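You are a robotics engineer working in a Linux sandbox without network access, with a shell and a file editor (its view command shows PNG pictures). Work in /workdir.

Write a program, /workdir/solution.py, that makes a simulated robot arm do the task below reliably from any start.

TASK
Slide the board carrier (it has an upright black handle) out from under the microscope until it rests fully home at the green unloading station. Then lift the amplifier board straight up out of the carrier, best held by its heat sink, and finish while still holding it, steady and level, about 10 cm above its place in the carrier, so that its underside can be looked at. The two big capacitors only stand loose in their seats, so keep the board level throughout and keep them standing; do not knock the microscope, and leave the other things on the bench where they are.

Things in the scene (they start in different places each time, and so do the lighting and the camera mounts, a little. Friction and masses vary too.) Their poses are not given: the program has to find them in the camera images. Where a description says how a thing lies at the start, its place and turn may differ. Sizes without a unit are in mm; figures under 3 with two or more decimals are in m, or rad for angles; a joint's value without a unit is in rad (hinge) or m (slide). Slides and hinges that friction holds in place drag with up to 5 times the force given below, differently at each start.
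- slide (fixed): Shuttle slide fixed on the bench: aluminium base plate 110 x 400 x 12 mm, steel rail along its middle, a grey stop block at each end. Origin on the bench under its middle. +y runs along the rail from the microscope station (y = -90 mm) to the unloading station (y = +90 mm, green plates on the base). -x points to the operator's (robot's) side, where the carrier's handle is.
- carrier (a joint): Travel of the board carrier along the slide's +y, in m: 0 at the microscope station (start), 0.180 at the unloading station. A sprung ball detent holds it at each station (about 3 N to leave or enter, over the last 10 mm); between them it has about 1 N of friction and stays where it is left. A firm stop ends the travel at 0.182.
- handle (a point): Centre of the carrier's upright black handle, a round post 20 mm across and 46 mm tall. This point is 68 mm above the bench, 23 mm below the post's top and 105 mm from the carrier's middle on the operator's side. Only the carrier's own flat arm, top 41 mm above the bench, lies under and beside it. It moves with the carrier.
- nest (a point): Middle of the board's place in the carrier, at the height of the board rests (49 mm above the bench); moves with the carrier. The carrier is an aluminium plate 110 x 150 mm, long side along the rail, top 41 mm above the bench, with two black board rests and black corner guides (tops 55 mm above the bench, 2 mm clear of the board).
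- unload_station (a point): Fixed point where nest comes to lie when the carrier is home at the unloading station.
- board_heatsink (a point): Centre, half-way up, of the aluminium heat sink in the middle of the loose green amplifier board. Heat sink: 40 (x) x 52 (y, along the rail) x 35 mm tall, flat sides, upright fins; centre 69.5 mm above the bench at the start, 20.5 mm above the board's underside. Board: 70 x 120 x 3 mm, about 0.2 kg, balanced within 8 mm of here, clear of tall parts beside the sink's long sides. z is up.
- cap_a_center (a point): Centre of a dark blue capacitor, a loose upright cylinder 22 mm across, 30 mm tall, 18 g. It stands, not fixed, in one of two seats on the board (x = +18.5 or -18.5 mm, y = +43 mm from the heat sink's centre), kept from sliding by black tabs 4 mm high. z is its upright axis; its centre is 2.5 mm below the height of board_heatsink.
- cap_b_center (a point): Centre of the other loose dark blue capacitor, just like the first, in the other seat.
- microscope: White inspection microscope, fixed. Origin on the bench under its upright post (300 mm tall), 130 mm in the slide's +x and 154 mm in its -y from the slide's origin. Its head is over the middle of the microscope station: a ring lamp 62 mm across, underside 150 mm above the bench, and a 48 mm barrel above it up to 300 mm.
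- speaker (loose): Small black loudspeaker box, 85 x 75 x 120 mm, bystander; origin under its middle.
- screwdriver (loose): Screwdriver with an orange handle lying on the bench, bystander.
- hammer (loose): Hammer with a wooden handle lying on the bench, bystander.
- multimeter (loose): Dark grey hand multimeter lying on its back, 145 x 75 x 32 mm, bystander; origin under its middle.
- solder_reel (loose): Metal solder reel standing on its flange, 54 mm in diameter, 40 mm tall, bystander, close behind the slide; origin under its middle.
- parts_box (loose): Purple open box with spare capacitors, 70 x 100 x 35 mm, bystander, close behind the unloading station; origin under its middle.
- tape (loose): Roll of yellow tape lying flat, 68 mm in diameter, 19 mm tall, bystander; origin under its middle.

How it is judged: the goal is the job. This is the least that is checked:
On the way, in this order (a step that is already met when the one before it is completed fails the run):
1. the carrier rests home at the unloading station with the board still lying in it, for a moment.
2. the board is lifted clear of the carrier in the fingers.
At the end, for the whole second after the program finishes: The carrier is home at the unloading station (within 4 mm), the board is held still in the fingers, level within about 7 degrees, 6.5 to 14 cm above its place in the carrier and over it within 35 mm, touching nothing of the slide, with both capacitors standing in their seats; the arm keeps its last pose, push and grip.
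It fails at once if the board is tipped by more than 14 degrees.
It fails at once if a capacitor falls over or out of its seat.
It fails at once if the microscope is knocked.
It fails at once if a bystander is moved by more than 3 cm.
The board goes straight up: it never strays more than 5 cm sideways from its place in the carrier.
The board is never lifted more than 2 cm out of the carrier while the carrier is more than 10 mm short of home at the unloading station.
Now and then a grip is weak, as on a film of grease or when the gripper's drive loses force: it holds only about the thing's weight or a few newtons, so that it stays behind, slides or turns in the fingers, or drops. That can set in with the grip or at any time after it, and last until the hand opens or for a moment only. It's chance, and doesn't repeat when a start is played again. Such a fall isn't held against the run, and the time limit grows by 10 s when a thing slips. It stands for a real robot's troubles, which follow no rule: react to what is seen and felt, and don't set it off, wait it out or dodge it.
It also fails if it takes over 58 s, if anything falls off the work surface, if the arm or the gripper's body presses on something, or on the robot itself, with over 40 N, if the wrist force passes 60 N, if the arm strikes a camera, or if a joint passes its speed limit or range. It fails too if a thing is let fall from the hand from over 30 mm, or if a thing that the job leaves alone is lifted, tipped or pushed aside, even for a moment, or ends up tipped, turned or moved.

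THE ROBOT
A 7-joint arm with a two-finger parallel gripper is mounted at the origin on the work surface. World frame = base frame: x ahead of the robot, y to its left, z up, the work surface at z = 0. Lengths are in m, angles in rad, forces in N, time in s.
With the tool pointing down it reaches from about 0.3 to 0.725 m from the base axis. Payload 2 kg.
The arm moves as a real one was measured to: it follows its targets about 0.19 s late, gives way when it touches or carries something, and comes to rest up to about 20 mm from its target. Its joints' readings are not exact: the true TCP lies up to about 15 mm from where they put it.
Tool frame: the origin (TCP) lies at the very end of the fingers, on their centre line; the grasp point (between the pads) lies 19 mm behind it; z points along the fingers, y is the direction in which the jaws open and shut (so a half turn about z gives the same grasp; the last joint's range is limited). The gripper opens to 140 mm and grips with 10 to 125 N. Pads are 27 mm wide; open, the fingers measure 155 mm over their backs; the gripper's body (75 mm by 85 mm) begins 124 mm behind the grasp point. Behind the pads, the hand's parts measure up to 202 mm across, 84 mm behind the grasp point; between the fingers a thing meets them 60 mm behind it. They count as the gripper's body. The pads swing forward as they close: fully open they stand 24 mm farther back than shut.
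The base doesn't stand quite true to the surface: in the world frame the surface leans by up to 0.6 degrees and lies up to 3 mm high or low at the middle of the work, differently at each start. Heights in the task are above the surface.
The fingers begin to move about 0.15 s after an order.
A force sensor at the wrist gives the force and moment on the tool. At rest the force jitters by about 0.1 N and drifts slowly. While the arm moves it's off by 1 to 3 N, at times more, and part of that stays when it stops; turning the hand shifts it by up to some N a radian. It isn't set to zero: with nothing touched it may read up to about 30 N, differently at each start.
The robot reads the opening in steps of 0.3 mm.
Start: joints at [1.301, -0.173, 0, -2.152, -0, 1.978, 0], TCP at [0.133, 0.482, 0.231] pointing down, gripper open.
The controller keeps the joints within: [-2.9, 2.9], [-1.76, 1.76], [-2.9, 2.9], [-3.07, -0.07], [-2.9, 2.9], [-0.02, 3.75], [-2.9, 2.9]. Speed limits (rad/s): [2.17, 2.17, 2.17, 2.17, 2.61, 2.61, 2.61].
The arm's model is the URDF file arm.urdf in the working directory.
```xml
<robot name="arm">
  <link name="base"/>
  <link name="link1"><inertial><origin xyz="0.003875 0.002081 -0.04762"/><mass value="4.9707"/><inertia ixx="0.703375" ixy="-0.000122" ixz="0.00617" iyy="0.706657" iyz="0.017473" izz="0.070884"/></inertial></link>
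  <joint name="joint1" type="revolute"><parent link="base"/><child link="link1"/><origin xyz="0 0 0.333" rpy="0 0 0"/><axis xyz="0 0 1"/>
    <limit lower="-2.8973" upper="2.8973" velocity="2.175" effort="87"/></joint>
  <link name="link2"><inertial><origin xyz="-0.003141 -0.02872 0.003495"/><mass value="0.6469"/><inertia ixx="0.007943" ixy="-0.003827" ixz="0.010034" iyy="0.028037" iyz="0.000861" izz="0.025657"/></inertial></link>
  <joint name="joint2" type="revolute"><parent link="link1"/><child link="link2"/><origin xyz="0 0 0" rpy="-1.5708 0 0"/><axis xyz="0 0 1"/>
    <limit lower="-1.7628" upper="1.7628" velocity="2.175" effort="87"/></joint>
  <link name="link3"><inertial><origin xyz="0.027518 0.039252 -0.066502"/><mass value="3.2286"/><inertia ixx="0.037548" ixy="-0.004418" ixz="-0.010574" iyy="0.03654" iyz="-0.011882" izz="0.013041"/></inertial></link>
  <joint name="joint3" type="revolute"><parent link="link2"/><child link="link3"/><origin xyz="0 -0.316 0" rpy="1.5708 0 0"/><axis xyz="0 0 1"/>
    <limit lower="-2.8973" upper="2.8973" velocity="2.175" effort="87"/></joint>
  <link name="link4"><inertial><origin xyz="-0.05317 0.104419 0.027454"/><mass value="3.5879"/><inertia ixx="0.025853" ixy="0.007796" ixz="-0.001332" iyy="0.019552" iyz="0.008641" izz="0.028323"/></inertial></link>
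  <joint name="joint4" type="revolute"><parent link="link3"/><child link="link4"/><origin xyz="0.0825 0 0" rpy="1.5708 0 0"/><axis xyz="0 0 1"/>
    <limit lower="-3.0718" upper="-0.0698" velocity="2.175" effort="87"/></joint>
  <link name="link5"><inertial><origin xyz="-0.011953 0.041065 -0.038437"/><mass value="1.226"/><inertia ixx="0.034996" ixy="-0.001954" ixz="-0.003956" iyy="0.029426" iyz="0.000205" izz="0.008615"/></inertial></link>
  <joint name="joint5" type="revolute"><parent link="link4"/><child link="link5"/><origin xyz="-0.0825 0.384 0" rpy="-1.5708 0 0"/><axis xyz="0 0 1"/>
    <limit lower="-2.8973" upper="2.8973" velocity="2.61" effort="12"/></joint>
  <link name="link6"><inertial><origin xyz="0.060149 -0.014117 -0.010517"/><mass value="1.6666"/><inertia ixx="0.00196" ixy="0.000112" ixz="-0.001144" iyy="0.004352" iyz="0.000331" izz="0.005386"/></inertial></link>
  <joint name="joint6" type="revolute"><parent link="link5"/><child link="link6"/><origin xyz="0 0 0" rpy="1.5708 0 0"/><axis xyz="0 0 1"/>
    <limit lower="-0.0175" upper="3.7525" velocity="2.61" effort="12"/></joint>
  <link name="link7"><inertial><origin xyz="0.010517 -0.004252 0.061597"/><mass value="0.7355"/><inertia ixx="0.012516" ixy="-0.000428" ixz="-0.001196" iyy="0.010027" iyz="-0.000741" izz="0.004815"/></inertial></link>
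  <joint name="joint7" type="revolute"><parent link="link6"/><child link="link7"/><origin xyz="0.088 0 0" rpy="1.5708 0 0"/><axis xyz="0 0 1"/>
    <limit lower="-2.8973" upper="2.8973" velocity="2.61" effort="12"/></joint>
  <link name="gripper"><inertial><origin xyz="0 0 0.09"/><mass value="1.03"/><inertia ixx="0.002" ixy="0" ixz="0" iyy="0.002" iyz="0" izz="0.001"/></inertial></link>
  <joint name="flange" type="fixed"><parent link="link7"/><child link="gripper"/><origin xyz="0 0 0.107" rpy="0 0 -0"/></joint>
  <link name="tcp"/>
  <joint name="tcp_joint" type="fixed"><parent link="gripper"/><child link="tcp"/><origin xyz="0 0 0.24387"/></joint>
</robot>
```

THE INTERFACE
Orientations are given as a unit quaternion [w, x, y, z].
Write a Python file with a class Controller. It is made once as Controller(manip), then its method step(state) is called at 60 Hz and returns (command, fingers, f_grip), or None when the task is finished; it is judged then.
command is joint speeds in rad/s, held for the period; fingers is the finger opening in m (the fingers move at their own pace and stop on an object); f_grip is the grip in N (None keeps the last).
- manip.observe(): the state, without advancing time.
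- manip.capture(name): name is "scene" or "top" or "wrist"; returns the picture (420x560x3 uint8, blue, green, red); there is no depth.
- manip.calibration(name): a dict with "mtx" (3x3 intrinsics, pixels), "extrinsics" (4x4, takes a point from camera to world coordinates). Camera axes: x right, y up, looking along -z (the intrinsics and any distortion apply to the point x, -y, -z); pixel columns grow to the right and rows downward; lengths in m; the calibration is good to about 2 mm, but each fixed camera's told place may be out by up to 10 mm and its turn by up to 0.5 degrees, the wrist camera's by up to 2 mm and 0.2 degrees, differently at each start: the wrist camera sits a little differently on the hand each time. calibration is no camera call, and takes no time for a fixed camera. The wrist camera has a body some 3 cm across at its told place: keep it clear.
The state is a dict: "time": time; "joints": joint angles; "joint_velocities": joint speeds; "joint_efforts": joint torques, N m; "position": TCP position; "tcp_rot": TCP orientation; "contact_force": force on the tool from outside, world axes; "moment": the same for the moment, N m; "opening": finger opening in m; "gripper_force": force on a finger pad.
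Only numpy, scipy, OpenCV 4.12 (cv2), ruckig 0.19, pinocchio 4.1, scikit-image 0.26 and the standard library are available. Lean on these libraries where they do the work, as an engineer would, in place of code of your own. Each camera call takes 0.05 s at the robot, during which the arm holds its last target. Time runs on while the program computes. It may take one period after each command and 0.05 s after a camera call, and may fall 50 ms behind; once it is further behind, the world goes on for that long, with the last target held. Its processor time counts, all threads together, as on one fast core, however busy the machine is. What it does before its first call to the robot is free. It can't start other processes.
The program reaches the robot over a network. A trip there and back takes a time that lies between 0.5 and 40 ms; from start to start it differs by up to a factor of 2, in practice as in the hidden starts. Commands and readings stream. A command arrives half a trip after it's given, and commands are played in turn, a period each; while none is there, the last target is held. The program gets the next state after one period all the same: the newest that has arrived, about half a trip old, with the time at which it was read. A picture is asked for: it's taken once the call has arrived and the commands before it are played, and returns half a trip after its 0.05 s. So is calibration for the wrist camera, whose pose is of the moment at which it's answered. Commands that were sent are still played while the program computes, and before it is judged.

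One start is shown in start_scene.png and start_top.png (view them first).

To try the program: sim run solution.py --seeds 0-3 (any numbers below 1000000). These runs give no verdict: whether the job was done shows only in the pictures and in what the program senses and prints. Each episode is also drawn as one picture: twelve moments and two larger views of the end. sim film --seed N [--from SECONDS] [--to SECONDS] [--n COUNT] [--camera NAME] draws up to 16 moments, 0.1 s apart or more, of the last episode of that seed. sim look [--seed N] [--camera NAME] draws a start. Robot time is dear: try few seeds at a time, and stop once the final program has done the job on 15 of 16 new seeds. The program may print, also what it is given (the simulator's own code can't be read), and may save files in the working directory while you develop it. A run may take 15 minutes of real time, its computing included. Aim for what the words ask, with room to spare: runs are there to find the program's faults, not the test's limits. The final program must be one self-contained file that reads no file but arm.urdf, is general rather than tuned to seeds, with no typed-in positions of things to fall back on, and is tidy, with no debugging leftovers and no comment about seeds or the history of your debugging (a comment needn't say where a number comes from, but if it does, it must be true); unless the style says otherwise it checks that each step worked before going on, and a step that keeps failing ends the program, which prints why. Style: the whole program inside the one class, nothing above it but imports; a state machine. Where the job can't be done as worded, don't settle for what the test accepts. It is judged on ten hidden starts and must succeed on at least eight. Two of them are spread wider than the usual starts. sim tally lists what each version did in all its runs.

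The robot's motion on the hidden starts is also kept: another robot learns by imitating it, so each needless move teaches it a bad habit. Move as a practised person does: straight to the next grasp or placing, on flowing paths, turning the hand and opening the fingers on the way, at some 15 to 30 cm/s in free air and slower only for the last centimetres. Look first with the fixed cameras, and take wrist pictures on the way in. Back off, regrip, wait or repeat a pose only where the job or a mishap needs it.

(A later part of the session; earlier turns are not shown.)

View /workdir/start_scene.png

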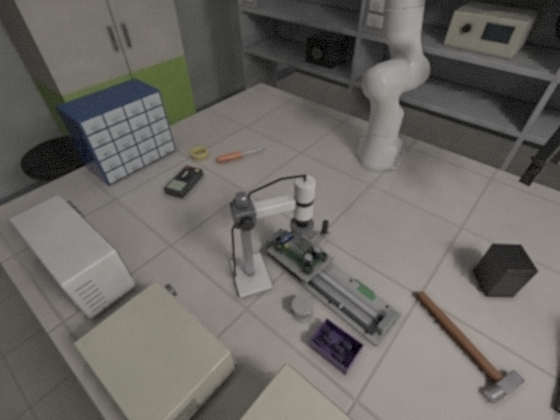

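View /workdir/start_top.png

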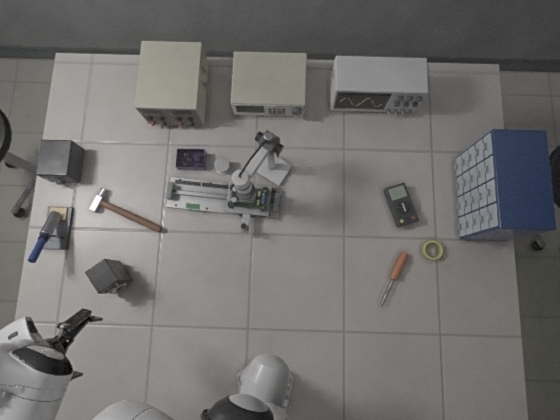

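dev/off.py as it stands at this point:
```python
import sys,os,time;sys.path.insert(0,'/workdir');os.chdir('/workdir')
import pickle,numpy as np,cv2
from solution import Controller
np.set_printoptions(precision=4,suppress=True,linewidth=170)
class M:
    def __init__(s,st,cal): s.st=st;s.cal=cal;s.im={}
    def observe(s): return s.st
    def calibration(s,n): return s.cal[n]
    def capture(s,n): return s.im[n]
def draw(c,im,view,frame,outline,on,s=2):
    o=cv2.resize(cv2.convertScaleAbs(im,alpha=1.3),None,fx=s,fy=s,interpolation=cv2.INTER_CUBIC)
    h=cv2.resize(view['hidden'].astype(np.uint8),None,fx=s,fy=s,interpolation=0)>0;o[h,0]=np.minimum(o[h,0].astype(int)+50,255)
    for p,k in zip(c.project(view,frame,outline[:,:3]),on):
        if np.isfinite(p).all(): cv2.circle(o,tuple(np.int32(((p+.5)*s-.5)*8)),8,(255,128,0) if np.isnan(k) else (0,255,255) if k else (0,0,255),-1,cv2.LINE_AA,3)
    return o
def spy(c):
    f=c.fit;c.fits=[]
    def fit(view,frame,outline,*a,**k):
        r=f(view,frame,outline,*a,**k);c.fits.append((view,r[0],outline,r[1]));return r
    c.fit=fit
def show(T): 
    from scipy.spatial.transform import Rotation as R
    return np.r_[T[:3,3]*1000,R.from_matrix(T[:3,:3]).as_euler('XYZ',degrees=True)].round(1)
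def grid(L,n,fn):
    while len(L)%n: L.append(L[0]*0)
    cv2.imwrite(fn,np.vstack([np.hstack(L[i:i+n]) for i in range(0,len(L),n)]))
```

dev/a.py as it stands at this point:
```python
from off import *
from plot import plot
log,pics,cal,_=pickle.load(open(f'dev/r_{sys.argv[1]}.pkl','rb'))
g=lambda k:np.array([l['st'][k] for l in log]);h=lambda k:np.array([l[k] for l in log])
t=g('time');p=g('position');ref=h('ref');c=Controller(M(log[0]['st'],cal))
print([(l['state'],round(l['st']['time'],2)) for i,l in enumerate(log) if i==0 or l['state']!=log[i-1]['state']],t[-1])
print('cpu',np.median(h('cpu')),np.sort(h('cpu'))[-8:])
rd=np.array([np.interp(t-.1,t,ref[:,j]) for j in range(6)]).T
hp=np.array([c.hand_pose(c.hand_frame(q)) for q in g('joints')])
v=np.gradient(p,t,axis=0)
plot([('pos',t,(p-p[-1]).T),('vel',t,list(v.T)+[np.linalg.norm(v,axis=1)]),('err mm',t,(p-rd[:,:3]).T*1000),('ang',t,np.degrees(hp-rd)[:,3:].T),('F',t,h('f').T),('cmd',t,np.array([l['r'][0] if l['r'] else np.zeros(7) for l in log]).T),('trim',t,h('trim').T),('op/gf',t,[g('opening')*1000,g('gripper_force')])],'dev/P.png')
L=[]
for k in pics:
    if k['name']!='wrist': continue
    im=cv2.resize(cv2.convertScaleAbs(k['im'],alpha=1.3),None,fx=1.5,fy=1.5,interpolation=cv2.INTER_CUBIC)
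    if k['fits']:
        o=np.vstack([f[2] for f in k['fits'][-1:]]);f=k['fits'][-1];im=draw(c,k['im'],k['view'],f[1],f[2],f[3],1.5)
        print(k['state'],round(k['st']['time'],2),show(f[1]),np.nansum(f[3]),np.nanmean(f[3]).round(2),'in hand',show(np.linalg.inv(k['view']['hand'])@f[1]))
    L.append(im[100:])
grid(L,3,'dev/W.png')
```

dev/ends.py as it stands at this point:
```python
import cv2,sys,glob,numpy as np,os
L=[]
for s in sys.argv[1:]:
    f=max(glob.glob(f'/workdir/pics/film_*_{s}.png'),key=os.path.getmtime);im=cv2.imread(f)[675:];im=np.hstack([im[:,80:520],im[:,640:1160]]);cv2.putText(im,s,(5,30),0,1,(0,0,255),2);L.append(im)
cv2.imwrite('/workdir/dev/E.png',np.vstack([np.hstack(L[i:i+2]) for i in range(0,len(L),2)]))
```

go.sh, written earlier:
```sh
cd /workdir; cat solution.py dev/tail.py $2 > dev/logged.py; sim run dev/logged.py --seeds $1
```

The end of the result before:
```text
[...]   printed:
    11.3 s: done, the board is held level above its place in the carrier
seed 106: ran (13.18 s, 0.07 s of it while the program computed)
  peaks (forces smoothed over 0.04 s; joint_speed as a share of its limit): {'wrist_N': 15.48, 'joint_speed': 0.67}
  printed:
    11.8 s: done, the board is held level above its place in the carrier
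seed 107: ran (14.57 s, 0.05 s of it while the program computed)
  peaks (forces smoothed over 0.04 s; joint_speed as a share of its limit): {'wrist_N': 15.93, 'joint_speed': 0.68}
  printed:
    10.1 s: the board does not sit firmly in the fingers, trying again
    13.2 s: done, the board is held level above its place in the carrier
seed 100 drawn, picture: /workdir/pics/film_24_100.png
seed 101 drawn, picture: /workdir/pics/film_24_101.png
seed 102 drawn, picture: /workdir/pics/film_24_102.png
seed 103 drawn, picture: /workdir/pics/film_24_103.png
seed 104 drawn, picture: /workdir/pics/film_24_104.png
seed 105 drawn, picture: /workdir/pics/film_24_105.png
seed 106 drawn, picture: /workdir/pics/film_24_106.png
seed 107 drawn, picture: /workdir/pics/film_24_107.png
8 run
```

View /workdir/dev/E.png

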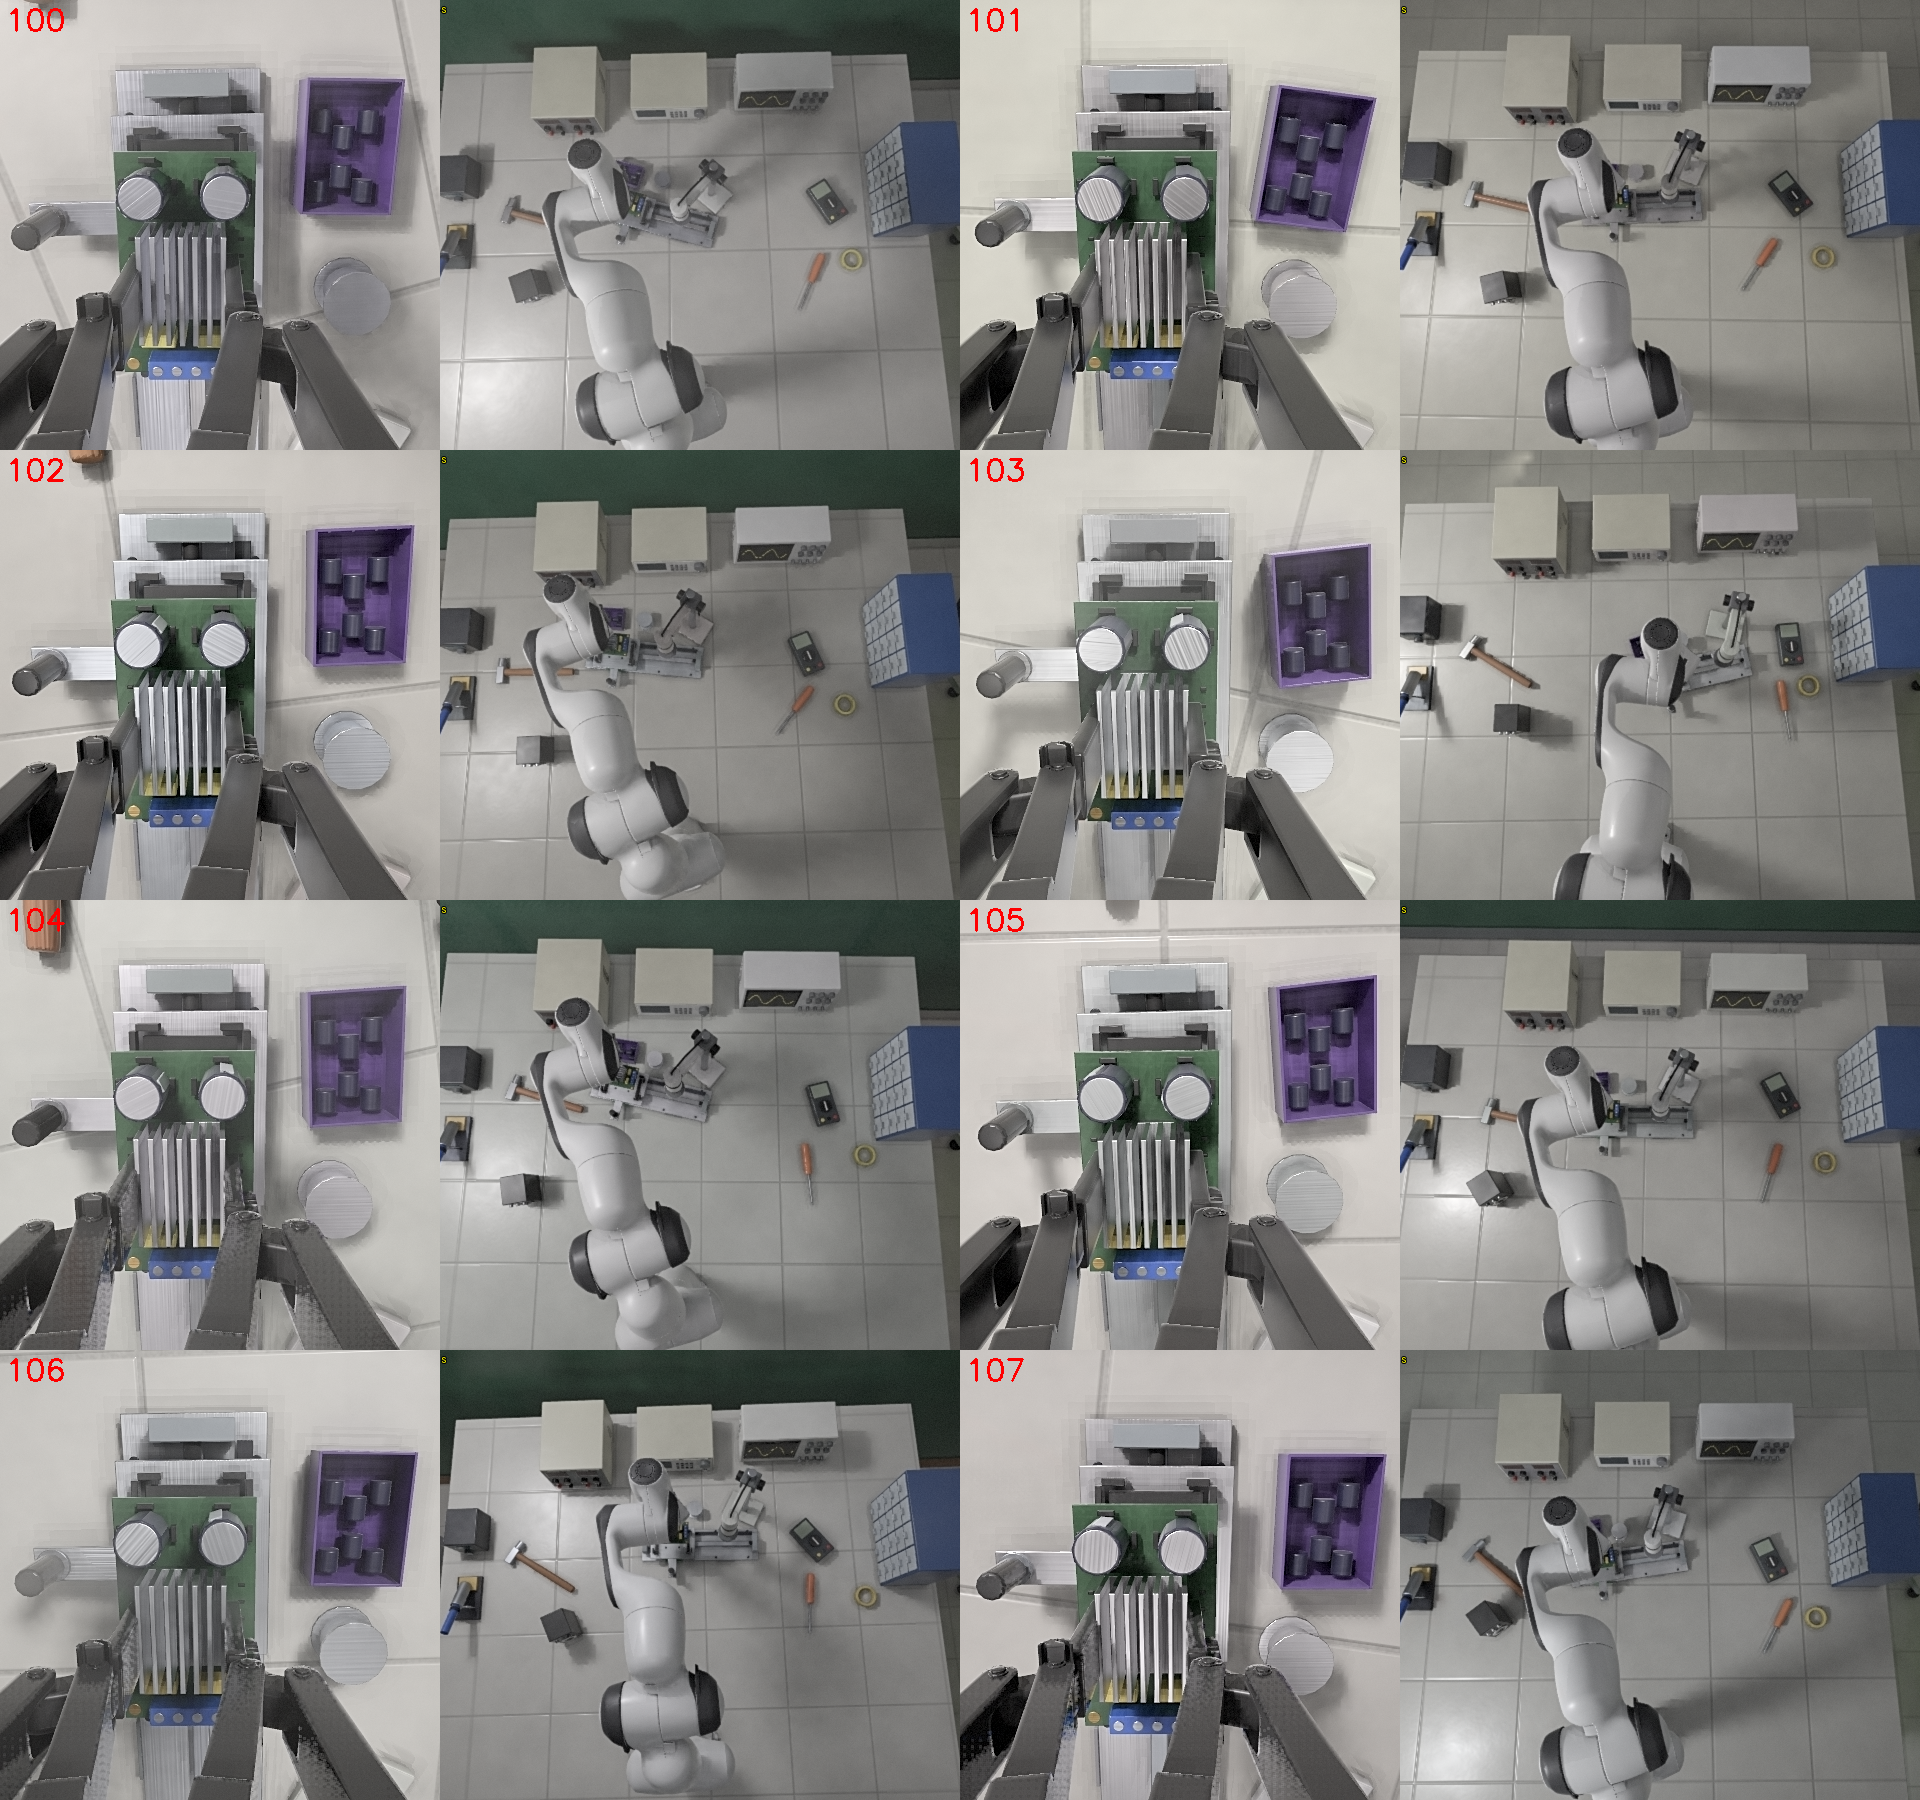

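```bash
cd /workdir; sim film --seed 100 --from 9.0 --to 10.1 --n 12 --camera wrist; sim film --seed 107 --from 9.4 --to 10.5 --n 12 --camera wrist; ls -t pics | head -2; cp pics/$(ls -t pics | head -1) dev/F107.png; cp pics/$(ls -t pics | sed -n 2p) dev/F100.png
```

View /workdir/dev/F100.png

View /workdir/dev/F107.png

```text
picture: /workdir/pics/part_0_100.png
picture: /workdir/pics/part_1_107.png
part_1_107.png
part_0_100.png
```

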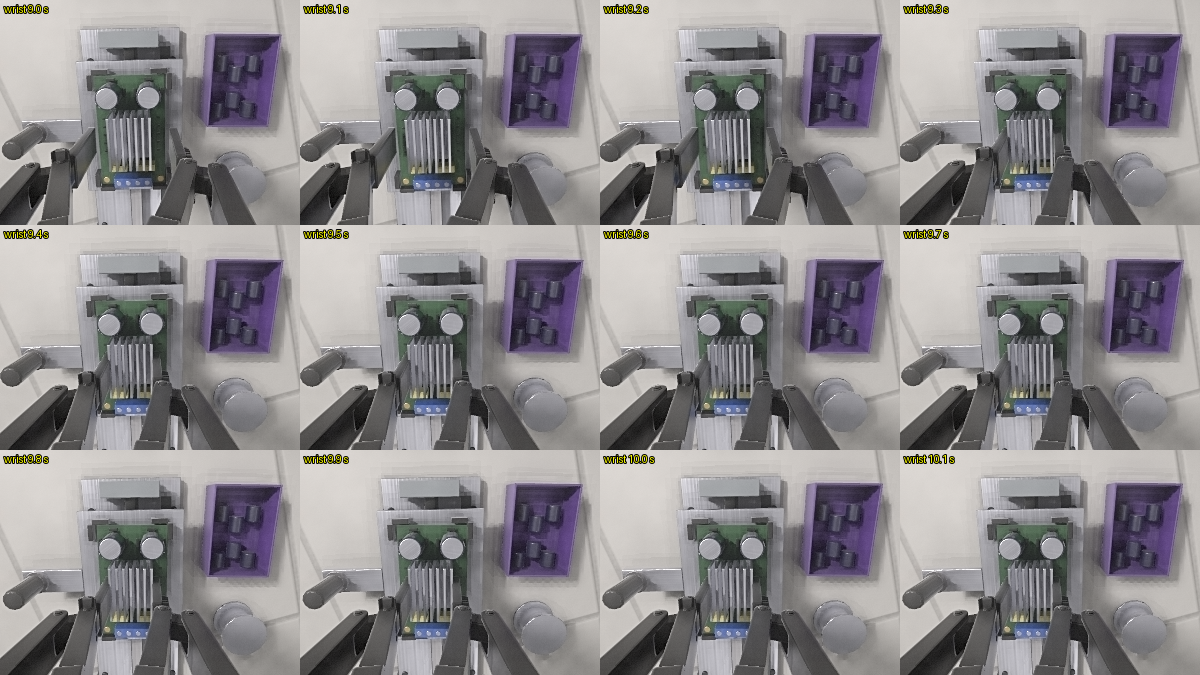

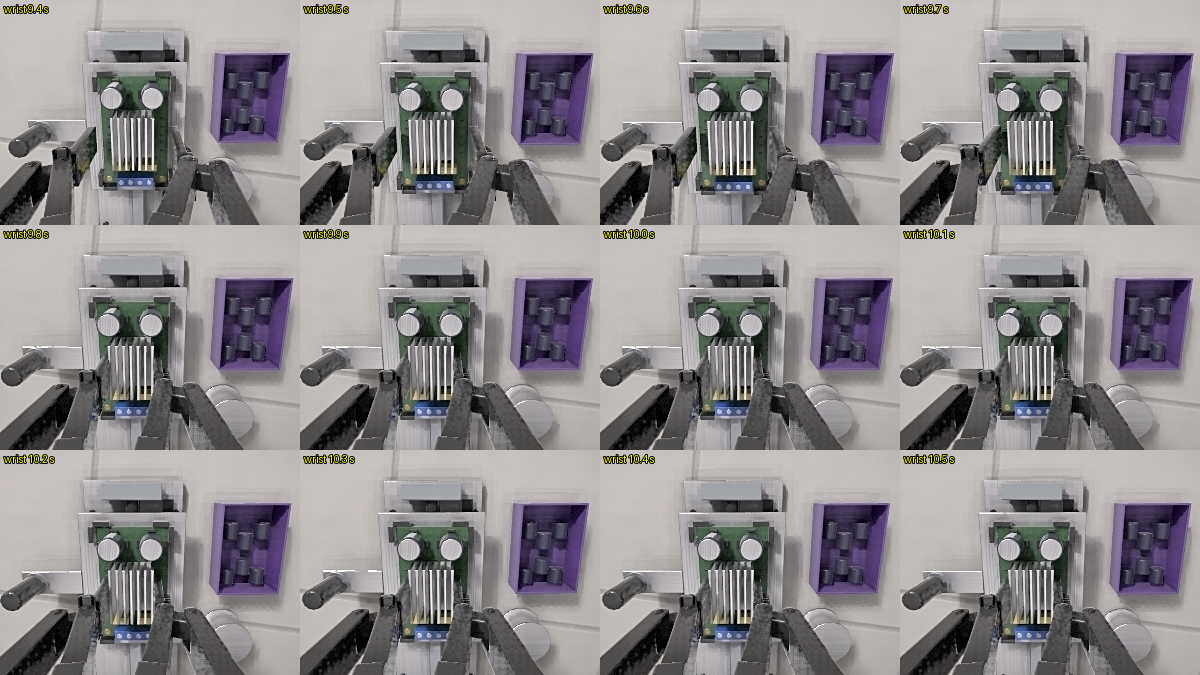

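```bash
cd /workdir; bash dev/go.sh 100 ; bash dev/go.sh 107; cat > dev/g.py <<'E'
from off import *
for r in sys.argv[1:]:
    log,pics,cal,_=pickle.load(open(f'dev/r_{r}.pkl','rb'))
    i=[k for k,l in enumerate(log) if l['state']=='ease_board_out'][0]
    print(r,[int(l['st']['gripper_force']) for l in log[i-6:i+22]],'min later',round(min(l['st']['gripper_force'] for l in log[i:]),1))
E
python dev/g.py 1 2 3 4 5 6 7 11 12
```

```text
seed 100: ran (12.62 s, 0.07 s of it while the program computed)
  peaks (forces smoothed over 0.04 s; joint_speed as a share of its limit): {'wrist_N': 15.86, 'joint_speed': 0.63}
  printed:
    11.2 s: done, the board is held level above its place in the carrier
    log 11
seed 100 drawn, picture: /workdir/pics/film_25_100.png
1 run
seed 107: ran (14.6 s, 0.05 s of it while the program computed)
  peaks (forces smoothed over 0.04 s; joint_speed as a share of its limit): {'wrist_N': 15.93, 'joint_speed': 0.68}
  printed:
    10.1 s: the board does not sit firmly in the fingers, trying again
    13.2 s: done, the board is held level above its place in the carrier
    log 12
seed 107 drawn, picture: /workdir/pics/film_26_107.png
1 run
1 [0, 0, 0, 0, 0, 48, 50, 50, 50, 50, 50, 50, 50, 50, 50, 50, 50, 50, 50, 50, 50, 50, 50, 50, 50, 50, 50, 50] min later 50.1
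2 [0, 0, 0, 0, 18, 49, 49, 51, 49, 49, 50, 49, 50, 49, 49, 49, 49, 49, 49, 49, 49, 49, 49, 49, 49, 49, 49, 49] min later 49.7
3 [0, 0, 0, 0, 0, 48, 49, 50, 49, 50, 50, 50, 50, 50, 50, 50, 50, 50, 49, 49, 49, 49, 49, 49, 49, 49, 49, 49] min later 49.7
4 [0, 0, 0, 0, 3, 49, 50, 49, 49, 50, 49, 50, 49, 49, 50, 49, 49, 49, 49, 49, 49, 49, 49, 49, 49, 49, 49, 49] min later 49.6
5 [0, 0, 0, 0, 0, 48, 51, 50, 50, 50, 50, 50, 50, 50, 50, 50, 50, 50, 50, 50, 50, 50, 50, 50, 50, 50, 50, 50] min later 50.0
6 [0, 0, 0, 0, 0, 47, 50, 50, 50, 50, 50, 50, 50, 50, 50, 50, 50, 50, 50, 50, 50, 50, 50, 50, 50, 50, 50, 50] min later 50.1
7 [0, 0, 0, 0, 11, 50, 51, 50, 50, 50, 50, 50, 50, 50, 50, 50, 50, 50, 50, 50, 50, 50, 50, 50, 50, 50, 50, 50] min later 50.2
11 [0, 0, 0, 0, 0, 48, 49, 49, 49, 49, 49, 49, 49, 49, 49, 49, 49, 49, 49, 49, 49, 49, 49, 49, 49, 49, 49, 49] min later 49.0
12 [0, 0, 0, 0, 10, 49, 50, 49, 50, 50, 50, 50, 49, 50, 50, 26, 14, 6, 6, 6, 5, 5, 52, 50, 50, 50, 50, 50] min later 0.0
```

```bash
cd /workdir; python - <<'E'
import pickle,numpy as np
np.set_printoptions(precision=1,suppress=True,linewidth=200)
for r in (12,11):
  log,pics,cal,_=pickle.load(open(f'dev/r_{r}.pkl','rb'))
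  i=[k for k,l in enumerate(log) if l['state']=='ease_board_out'][0];z=log[i-10]['st']
  for l in log[i-3:i+(26 if r==12 else 20)]:
    s=l['st'];print(round(s['time'],3),l['state'][:8],round(s['opening']*1e3,1),round(s['gripper_force'],1),s['contact_force']-z['contact_force'],(s['moment']-z['moment'])*100,(s['position']-z['position'])*1e3)
E
python dev/a.py 12 | tail -9
```

```text
9.783 grip_sin 43.3 0.0 [-0.3 -0.  -0.3] [ 0.4  0.  -0.9] [0.1 0.  0. ]
9.8 grip_sin 39.5 10.9 [-7.5 -2.6  5.8] [-69.   84.1 -10.5] [0.1 0.  0. ]
9.817 grip_sin 38.2 49.7 [-2.1  0.  -0.4] [ 6.1 36.8 -8. ] [0.4 0.1 0.4]
9.908 ease_boa 38.2 50.1 [-0.8 -0.3  3. ] [-18.3  50.6  -0.2] [0.5 0.1 0.3]
9.925 ease_boa 38.2 50.0 [-1.3 -0.   2. ] [-6.7 43.9 -1.4] [0.5 0.1 0.3]
9.942 ease_boa 38.2 50.3 [-0.9  0.   3.4] [-7.2 42.4 -1. ] [0.5 0.1 0.3]
9.958 ease_boa 38.2 50.0 [-0.9 -0.   1.8] [-7.  41.1  0.1] [0.5 0.1 0.3]
9.975 ease_boa 38.2 50.2 [-1.  -0.1  3.1] [-7.1 46.4 -0.3] [0.5 0.1 0.3]
9.992 ease_boa 38.2 50.1 [-0.6  0.   1.9] [-6.8  7.5 -2.3] [0.5 0.1 0.3]
10.008 ease_boa 38.2 50.0 [-0.7 -0.1  0.5] [-0.5 -1.5 -2.3] [0.5 0.1 0.3]
10.025 ease_boa 38.2 50.0 [-0.7  0.1  1.7] [-4.2 10.6 -2.8] [0.5 0.1 0.3]
10.042 ease_boa 38.2 50.0 [-0.6  0.   1. ] [-3.6  8.7 -1.2] [0.5 0.1 0.3]
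10.058 ease_boa 39.2 26.3 [ 0.3  0.3 -1.5] [ 0.2 -7.5  1.1] [0.5 0.1 0.3]
10.075 ease_boa 39.5 14.9 [-0.2  0.2 -2.2] [ 0.3 -2.9  0.3] [0.5 0.1 0.3]
10.175 set_boar 39.9 6.1 [-0.4 -0.1 -1.3] [-1.  11.7 -1.5] [0.8 0.1 0.8]
10.192 set_boar 39.9 6.1 [-0.3  0.  -1.3] [-2.9 13.9 -0.3] [0.9 0.2 1.1]
10.208 set_boar 39.9 6.0 [-0.1  0.  -1. ] [-3.3 10.   0. ] [1.1 0.2 1.5]
10.225 set_boar 39.9 6.0 [-0.4 -0.  -1. ] [-4.6 16.3  0.7] [1.3 0.3 1.9]
10.242 set_boar 39.9 5.9 [-0.4 -0.3 -0.7] [-2.1 14.8 -0.3] [1.4 0.3 2.3]
10.258 set_boar 38.2 52.5 [-2.8 -0.1  7.9] [-22.8 139.9  -5.3] [1.6 0.3 2.8]
10.275 set_boar 38.2 51.0 [-0.8  0.2 -1.3] [ 5.  18.4 -4.3] [1.5 0.3 3.4]
10.292 set_boar 38.2 51.0 [-0.9 -0.3 -1.3] [-3.1 11.3 -0.2] [1.4 0.2 3.9]
10.308 set_boar 38.2 51.0 [-0.2 -0.2 -1. ] [-7.4 -1.   0.6] [1.3 0.2 4.3]
10.325 set_boar 38.2 51.0 [-0.5 -0.  -0.7] [ 2.2  2.7 -1. ] [1.3 0.2 4.5]
10.342 set_boar 38.2 51.0 [ 0.2  0.4 -0.9] [ -2.1 -14.7   0. ] [1.3 0.2 4.5]
10.358 set_boar 38.2 51.0 [-0.2  0.1 -2.1] [ 3.2 -1.  -0.1] [1.3 0.2 4.4]
10.375 set_boar 38.2 51.0 [-0.5 -0.1 -2.1] [1.1 4.8 0.8] [1.2 0.2 4.3]
10.392 set_boar 38.2 51.0 [ 0.1 -0.  -1.9] [-4.1 -3.  -1. ] [1.1 0.1 4.1]
10.408 set_boar 38.2 51.0 [-0.4 -0.2 -2. ] [-3.1  2.2  1. ] [1.  0.1 3.9]
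9.292 grip_sin 45.6 0.2 [0.2 0.1 0.2] [ 0.9  0.6 -1.1] [ 0.1 -0.1 -0. ]
9.308 grip_sin 41.2 0.9 [-3.6  0.6  1.3] [ 38.  107.1  -0.5] [-0.  -0.1 -0.1]
9.325 grip_sin 38.2 48.4 [-6.8 -1.7 22.1] [-22.3 360.   98.8] [ 0.1 -0.1  0.2]
9.4 ease_boa 38.2 49.9 [-0.4 -0.2  5.3] [-1.3 25.2 -0.8] [-0.9  0.4  0.5]
9.417 ease_boa 38.2 49.6 [-1.4  0.3  3.7] [22.7 72.8 -0.5] [-0.9  0.4  0.4]
9.433 ease_boa 38.2 49.3 [-0.4 -0.   2.3] [12.  33.1  0.4] [-0.9  0.3  0.4]
9.45 ease_boa 38.2 49.6 [-0.7  0.3  3.4] [19.  37.4 -0.6] [-0.8  0.3  0.5]
9.467 ease_boa 38.2 49.4 [-0.6  0.3  2. ] [21.7 40.9 -0.4] [-0.8  0.3  0.4]
9.483 ease_boa 38.2 49.4 [-0.7  0.2  3. ] [12.1 40.  -1.4] [-0.8  0.3  0.5]
9.5 ease_boa 38.2 49.5 [-0.8  0.3  2.2] [17.2 40.  -0.5] [-0.8  0.3  0.5]
9.517 ease_boa 38.2 49.5 [-0.8  0.4  2.8] [19.5 47.3  1.3] [-0.8  0.3  0.5]
9.533 ease_boa 38.2 49.5 [-0.9  0.3  2.5] [17.7 46.2 -0.9] [-0.8  0.3  0.5]
9.55 ease_boa 38.2 49.5 [-0.8  0.3  1.7] [17.2 44.1  0.1] [-0.8  0.3  0.5]
9.567 ease_boa 38.2 49.4 [-0.6  0.2  1.4] [19.8 38.2  1.1] [-0.8  0.4  0.5]
9.583 ease_boa 38.2 49.3 [-0.4  0.3  0.6] [22.  31.5  1.3] [-0.8  0.3  0.5]
9.6 ease_boa 38.2 49.2 [-0.4  0.3 -0.2] [19.2 26.4 -0.7] [-0.7  0.3  0.6]
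9.617 ease_boa 38.2 49.2 [-0.1  0.4 -1.1] [13.2 12.   3.5] [-0.7  0.4  0.6]
9.633 ease_boa 38.2 49.1 [ 0.   0.2 -1.5] [17.7  6.3 -1.8] [-0.7  0.4  0.6]
9.65 ease_boa 38.2 49.1 [-0.1  0.3 -2.3] [4.9 2.7 0.7] [-0.7  0.3  0.7]
9.667 ease_boa 38.2 49.0 [-0.  -0.1 -2.7] [1.3 5.3 0.2] [-0.6  0.3  0.8]
9.683 ease_boa 38.2 49.1 [-0.2  0.2 -2.7] [ 5.3 11.2  3.4] [-0.6  0.3  1. ]
9.7 ease_boa 38.2 49.1 [-0.5  0.1 -2.8] [10.4 28.5  5.2] [-0.5  0.3  1.2]
9.717 ease_boa 38.2 49.1 [-0.4  0.1 -2.6] [ 4.4 17.   1.1] [-0.5  0.2  1.4]
aim_at_handle 3.42 [569.3  22.   -1.6  -0.6  -1.2   6.5] 88.63636363636367 0.89 in hand [119.1 -91.  132.7 179.3  -1.2  -0.8]
aim_at_board 8.51 [554.4 121.6  48.9  -1.4  -1.2   7.1] 140.98591549295776 0.92 in hand [  8.  -18.6  73.6 179.7  -1.2  70.7]
grip_sink 9.82 [554.1 123.6  49.3  -1.3  -1.4   7.1] 144.85148514851483 0.94 in hand [   0.2    0.5   10.1 -179.9   -0.1   90.2]
ease_board_out 10.07 [554.2 123.6  49.3  -1.3  -1.3   7.1] 143.63461538461536 0.93 in hand [  0.3   0.6  10.2 179.9  -0.1  90.2]
aim_at_board 10.88 [554.6 123.6  49.4  -1.2  -1.4   6.9] 148.72602739726028 0.97 in hand [   0.2   -0.2   10.  -179.8    0.1   90. ]
grip_sink 11.3 [554.7 123.5  49.3  -1.3  -1.4   7. ] 147.64948453608247 0.96 in hand [   0.6    0.6    8.5 -180.    -0.1   90.1]
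ease_board_out 11.81 [554.7 123.3  57.   -1.4  -1.6   7. ] 146.06185567010309 0.95 in hand [  0.6   0.6   8.4 180.   -0.2  90.1]
lift_board 12.31 [555.4 122.3  87.2  -1.6  -1.2   7. ] 147.64948453608247 0.96 in hand [  0.7   0.8   8.8 179.7  -0.2  90.2]
hold_board 13.22 [554.1 121.  149.8  -1.7  -0.9   7.3] 147.64948453608247 0.96 in hand [  0.8   0.9   8.9 179.6  -0.2  90.2]
```

```bash
cd /workdir; sim run solution.py --seeds 108-115 | grep -v drawn; python dev/ends.py $(seq 108 115)
```

View /workdir/dev/E.png

```text
seed 108: ran (12.81 s)
  peaks (forces smoothed over 0.04 s; joint_speed as a share of its limit): {'wrist_N': 16.79, 'joint_speed': 0.65}
  printed:
    11.4 s: done, the board is held level above its place in the carrier
seed 109: ran (13.2 s, 0.1 s of it while the program computed)
  peaks (forces smoothed over 0.04 s; joint_speed as a share of its limit): {'wrist_N': 16.1, 'joint_speed': 0.67}
  printed:
    11.8 s: done, the board is held level above its place in the carrier
seed 110: ran (13.12 s, 0.07 s of it while the program computed)
  peaks (forces smoothed over 0.04 s; joint_speed as a share of its limit): {'wrist_N': 16.15, 'joint_speed': 0.66}
  printed:
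    11.8 s: done, the board is held level above its place in the carrier
seed 111: ran (13.42 s, 0.07 s of it while the program computed)
  peaks (forces smoothed over 0.04 s; joint_speed as a share of its limit): {'wrist_N': 15.76, 'joint_speed': 0.7}
  printed:
    12.0 s: done, the board is held level above its place in the carrier
seed 112: ran (12.52 s, 0.07 s of it while the program computed)
  peaks (forces smoothed over 0.04 s; joint_speed as a share of its limit): {'wrist_N': 16.51, 'joint_speed': 0.64}
  printed:
    11.2 s: done, the board is held level above its place in the carrier
seed 113: ran (13.01 s)
  peaks (forces smoothed over 0.04 s; joint_speed as a share of its limit): {'wrist_N': 15.83, 'joint_speed': 0.7}
  printed:
    11.6 s: done, the board is held level above its place in the carrier
seed 114: ran (13.58 s, 0.05 s of it while the program computed)
  peaks (forces smoothed over 0.04 s; joint_speed as a share of its limit): {'wrist_N': 15.69, 'joint_speed': 0.7}
  printed:
    12.2 s: done, the board is held level above its place in the carrier
seed 115: ran (14.37 s)
  peaks (forces smoothed over 0.04 s; joint_speed as a share of its limit): {'wrist_N': 16.0, 'joint_speed': 0.68}
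  printed:
    9.9 s: the board does not sit firmly in the fingers, trying again
    13.0 s: done, the board is held level above its place in the carrier
8 run
```

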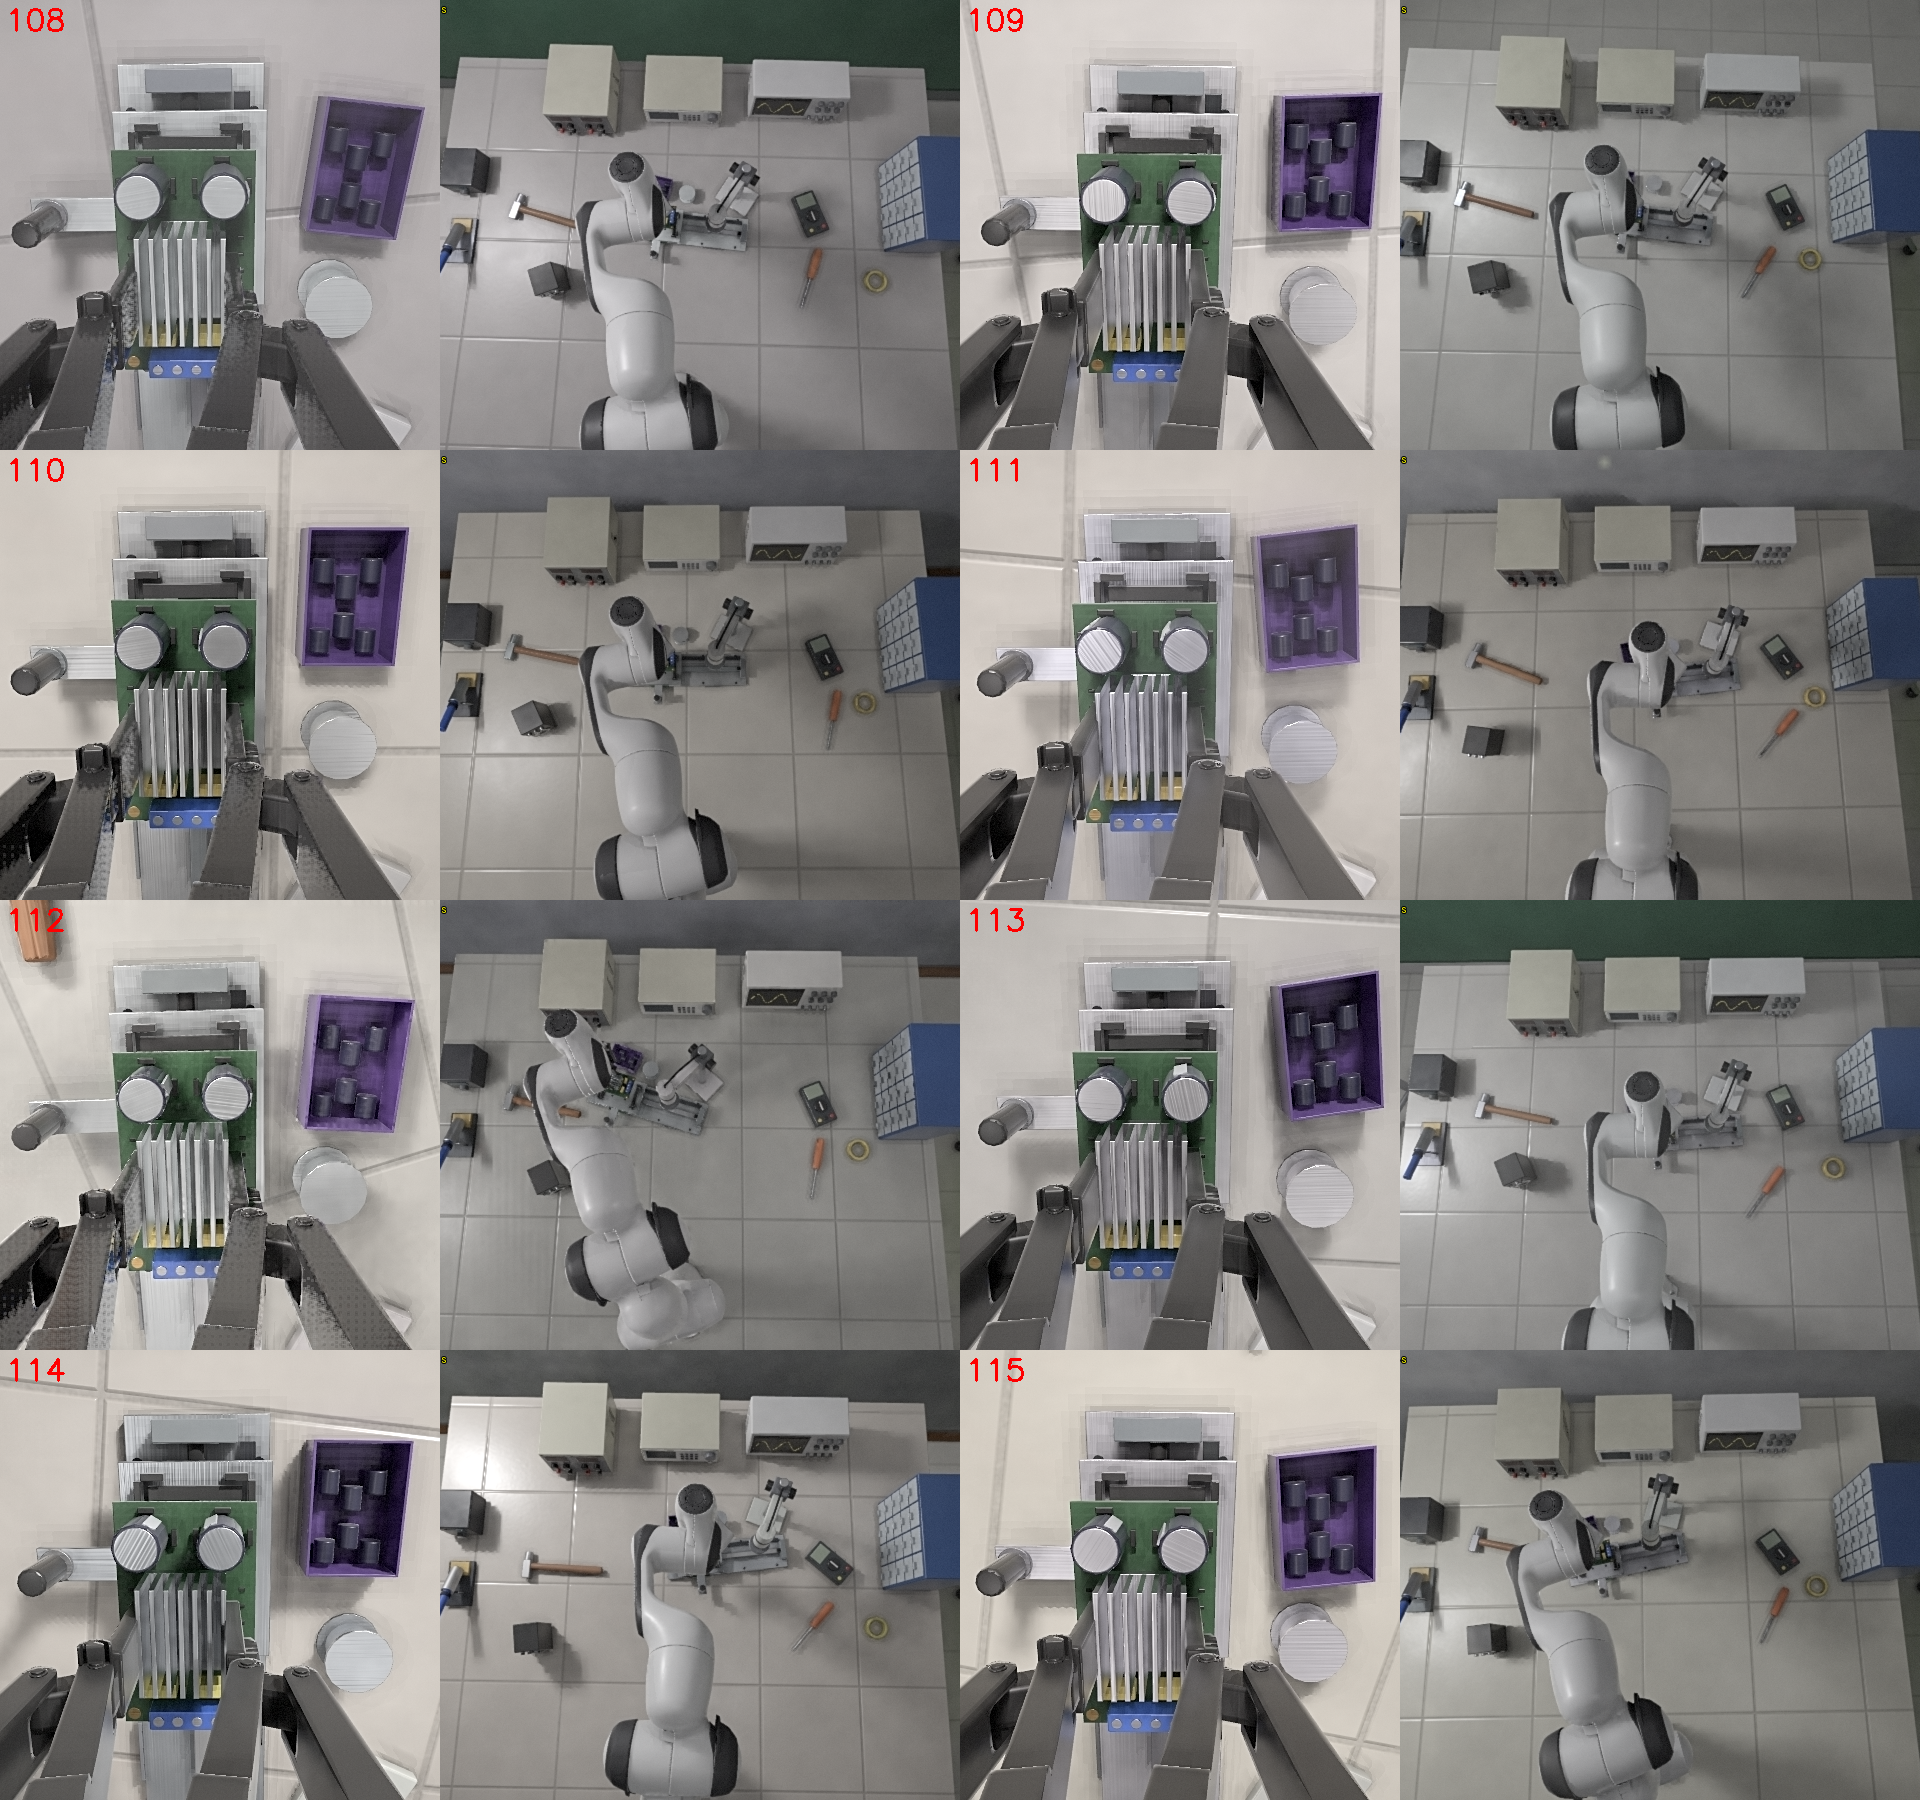

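```bash
cd /workdir; sim film --seed 114 --from 2.6 --to 9.5 --n 16 --camera scene; cp pics/$(ls -t pics | head -1) dev/F.png; sim tally | tail -15; grep -n -i "seed\|debug\|tmp\|quality" solution.py; rm -rf __pycache__; wc -l solution.py
```

View /workdir/dev/F.png

```text
picture: /workdir/pics/part_2_114.png
version 1, dev/probe.py: 4 runs, on seeds 0-3; peak wrist force 0 N, highest fall 0 mm, largest shift of a thing to be left alone 0 mm
version 2, dev/exp1.py: 1 runs, on seeds 3; peak wrist force 2 N, highest fall 0 mm, largest shift of a thing to be left alone 0 mm
version 3, dev/logged.py: 1 runs, on seeds 3; peak wrist force 15 N, highest fall 0 mm, largest shift of a thing to be left alone 0 mm
version 4, dev/logged.py: 3 runs, on seeds 0-2; peak wrist force 18 N, highest fall 0 mm, largest shift of a thing to be left alone 0 mm
version 5, dev/logged.py: 4 runs, on seeds 4-7; peak wrist force 15 N, highest fall 0 mm, largest shift of a thing to be left alone 0 mm
version 6, dev/logged.py: 1 runs, on seeds 8; peak wrist force 15 N, highest fall 0 mm, largest shift of a thing to be left alone 0 mm
version 7, dev/logged.py: 1 runs, on seeds 9; peak wrist force 16 N, highest fall 1 mm, largest shift of a thing to be left alone 0 mm
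version 8, dev/logged.py: 1 runs, on seeds 10; peak wrist force 16 N, highest fall 43 mm, largest shift of a thing to be left alone 0 mm
version 9, solution.py as it stands: 16 runs, on seeds 100-115; peak wrist force 17 N, highest fall 0 mm, largest shift of a thing to be left alone 0 mm
version 10, dev/logged.py: 2 runs, on seeds 100,107; peak wrist force 16 N, highest fall 0 mm, largest shift of a thing to be left alone 0 mm
759 solution.py
```

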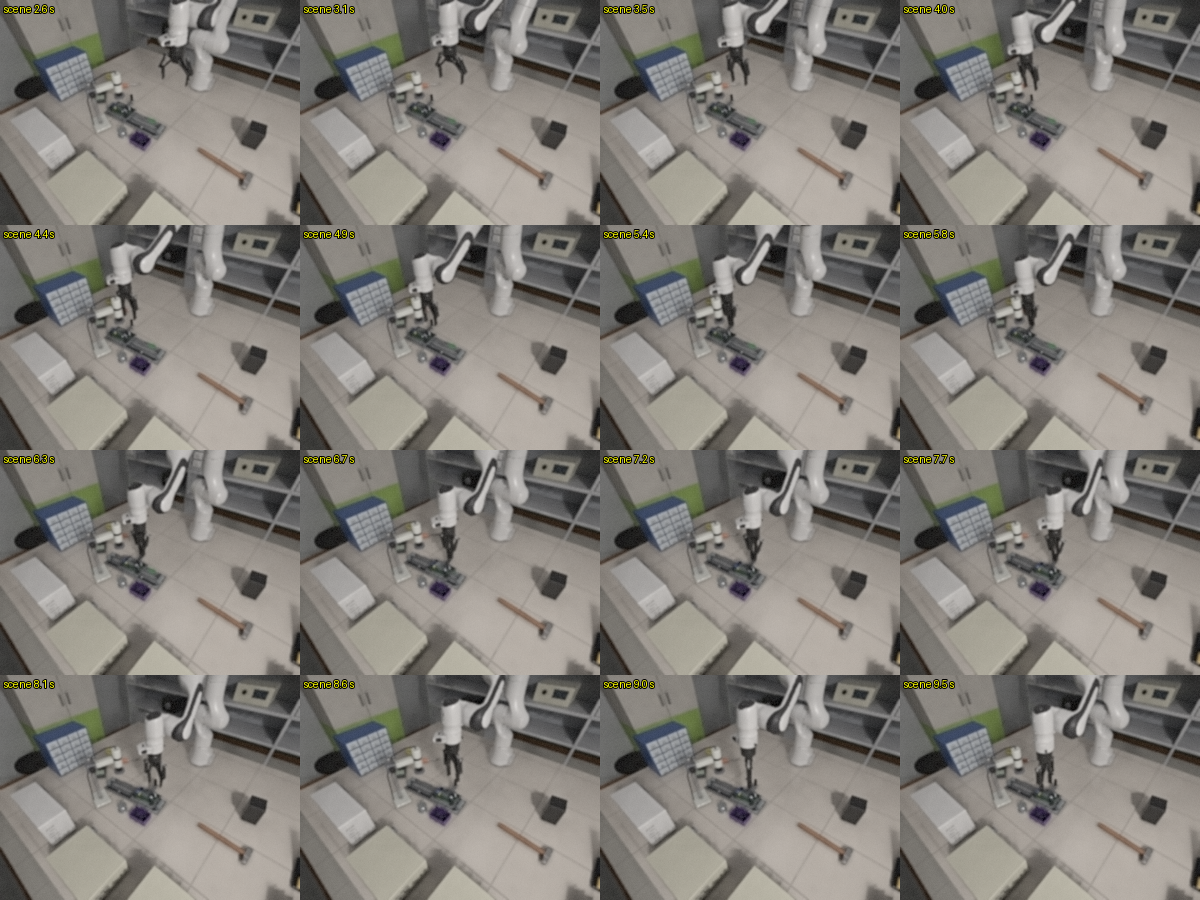

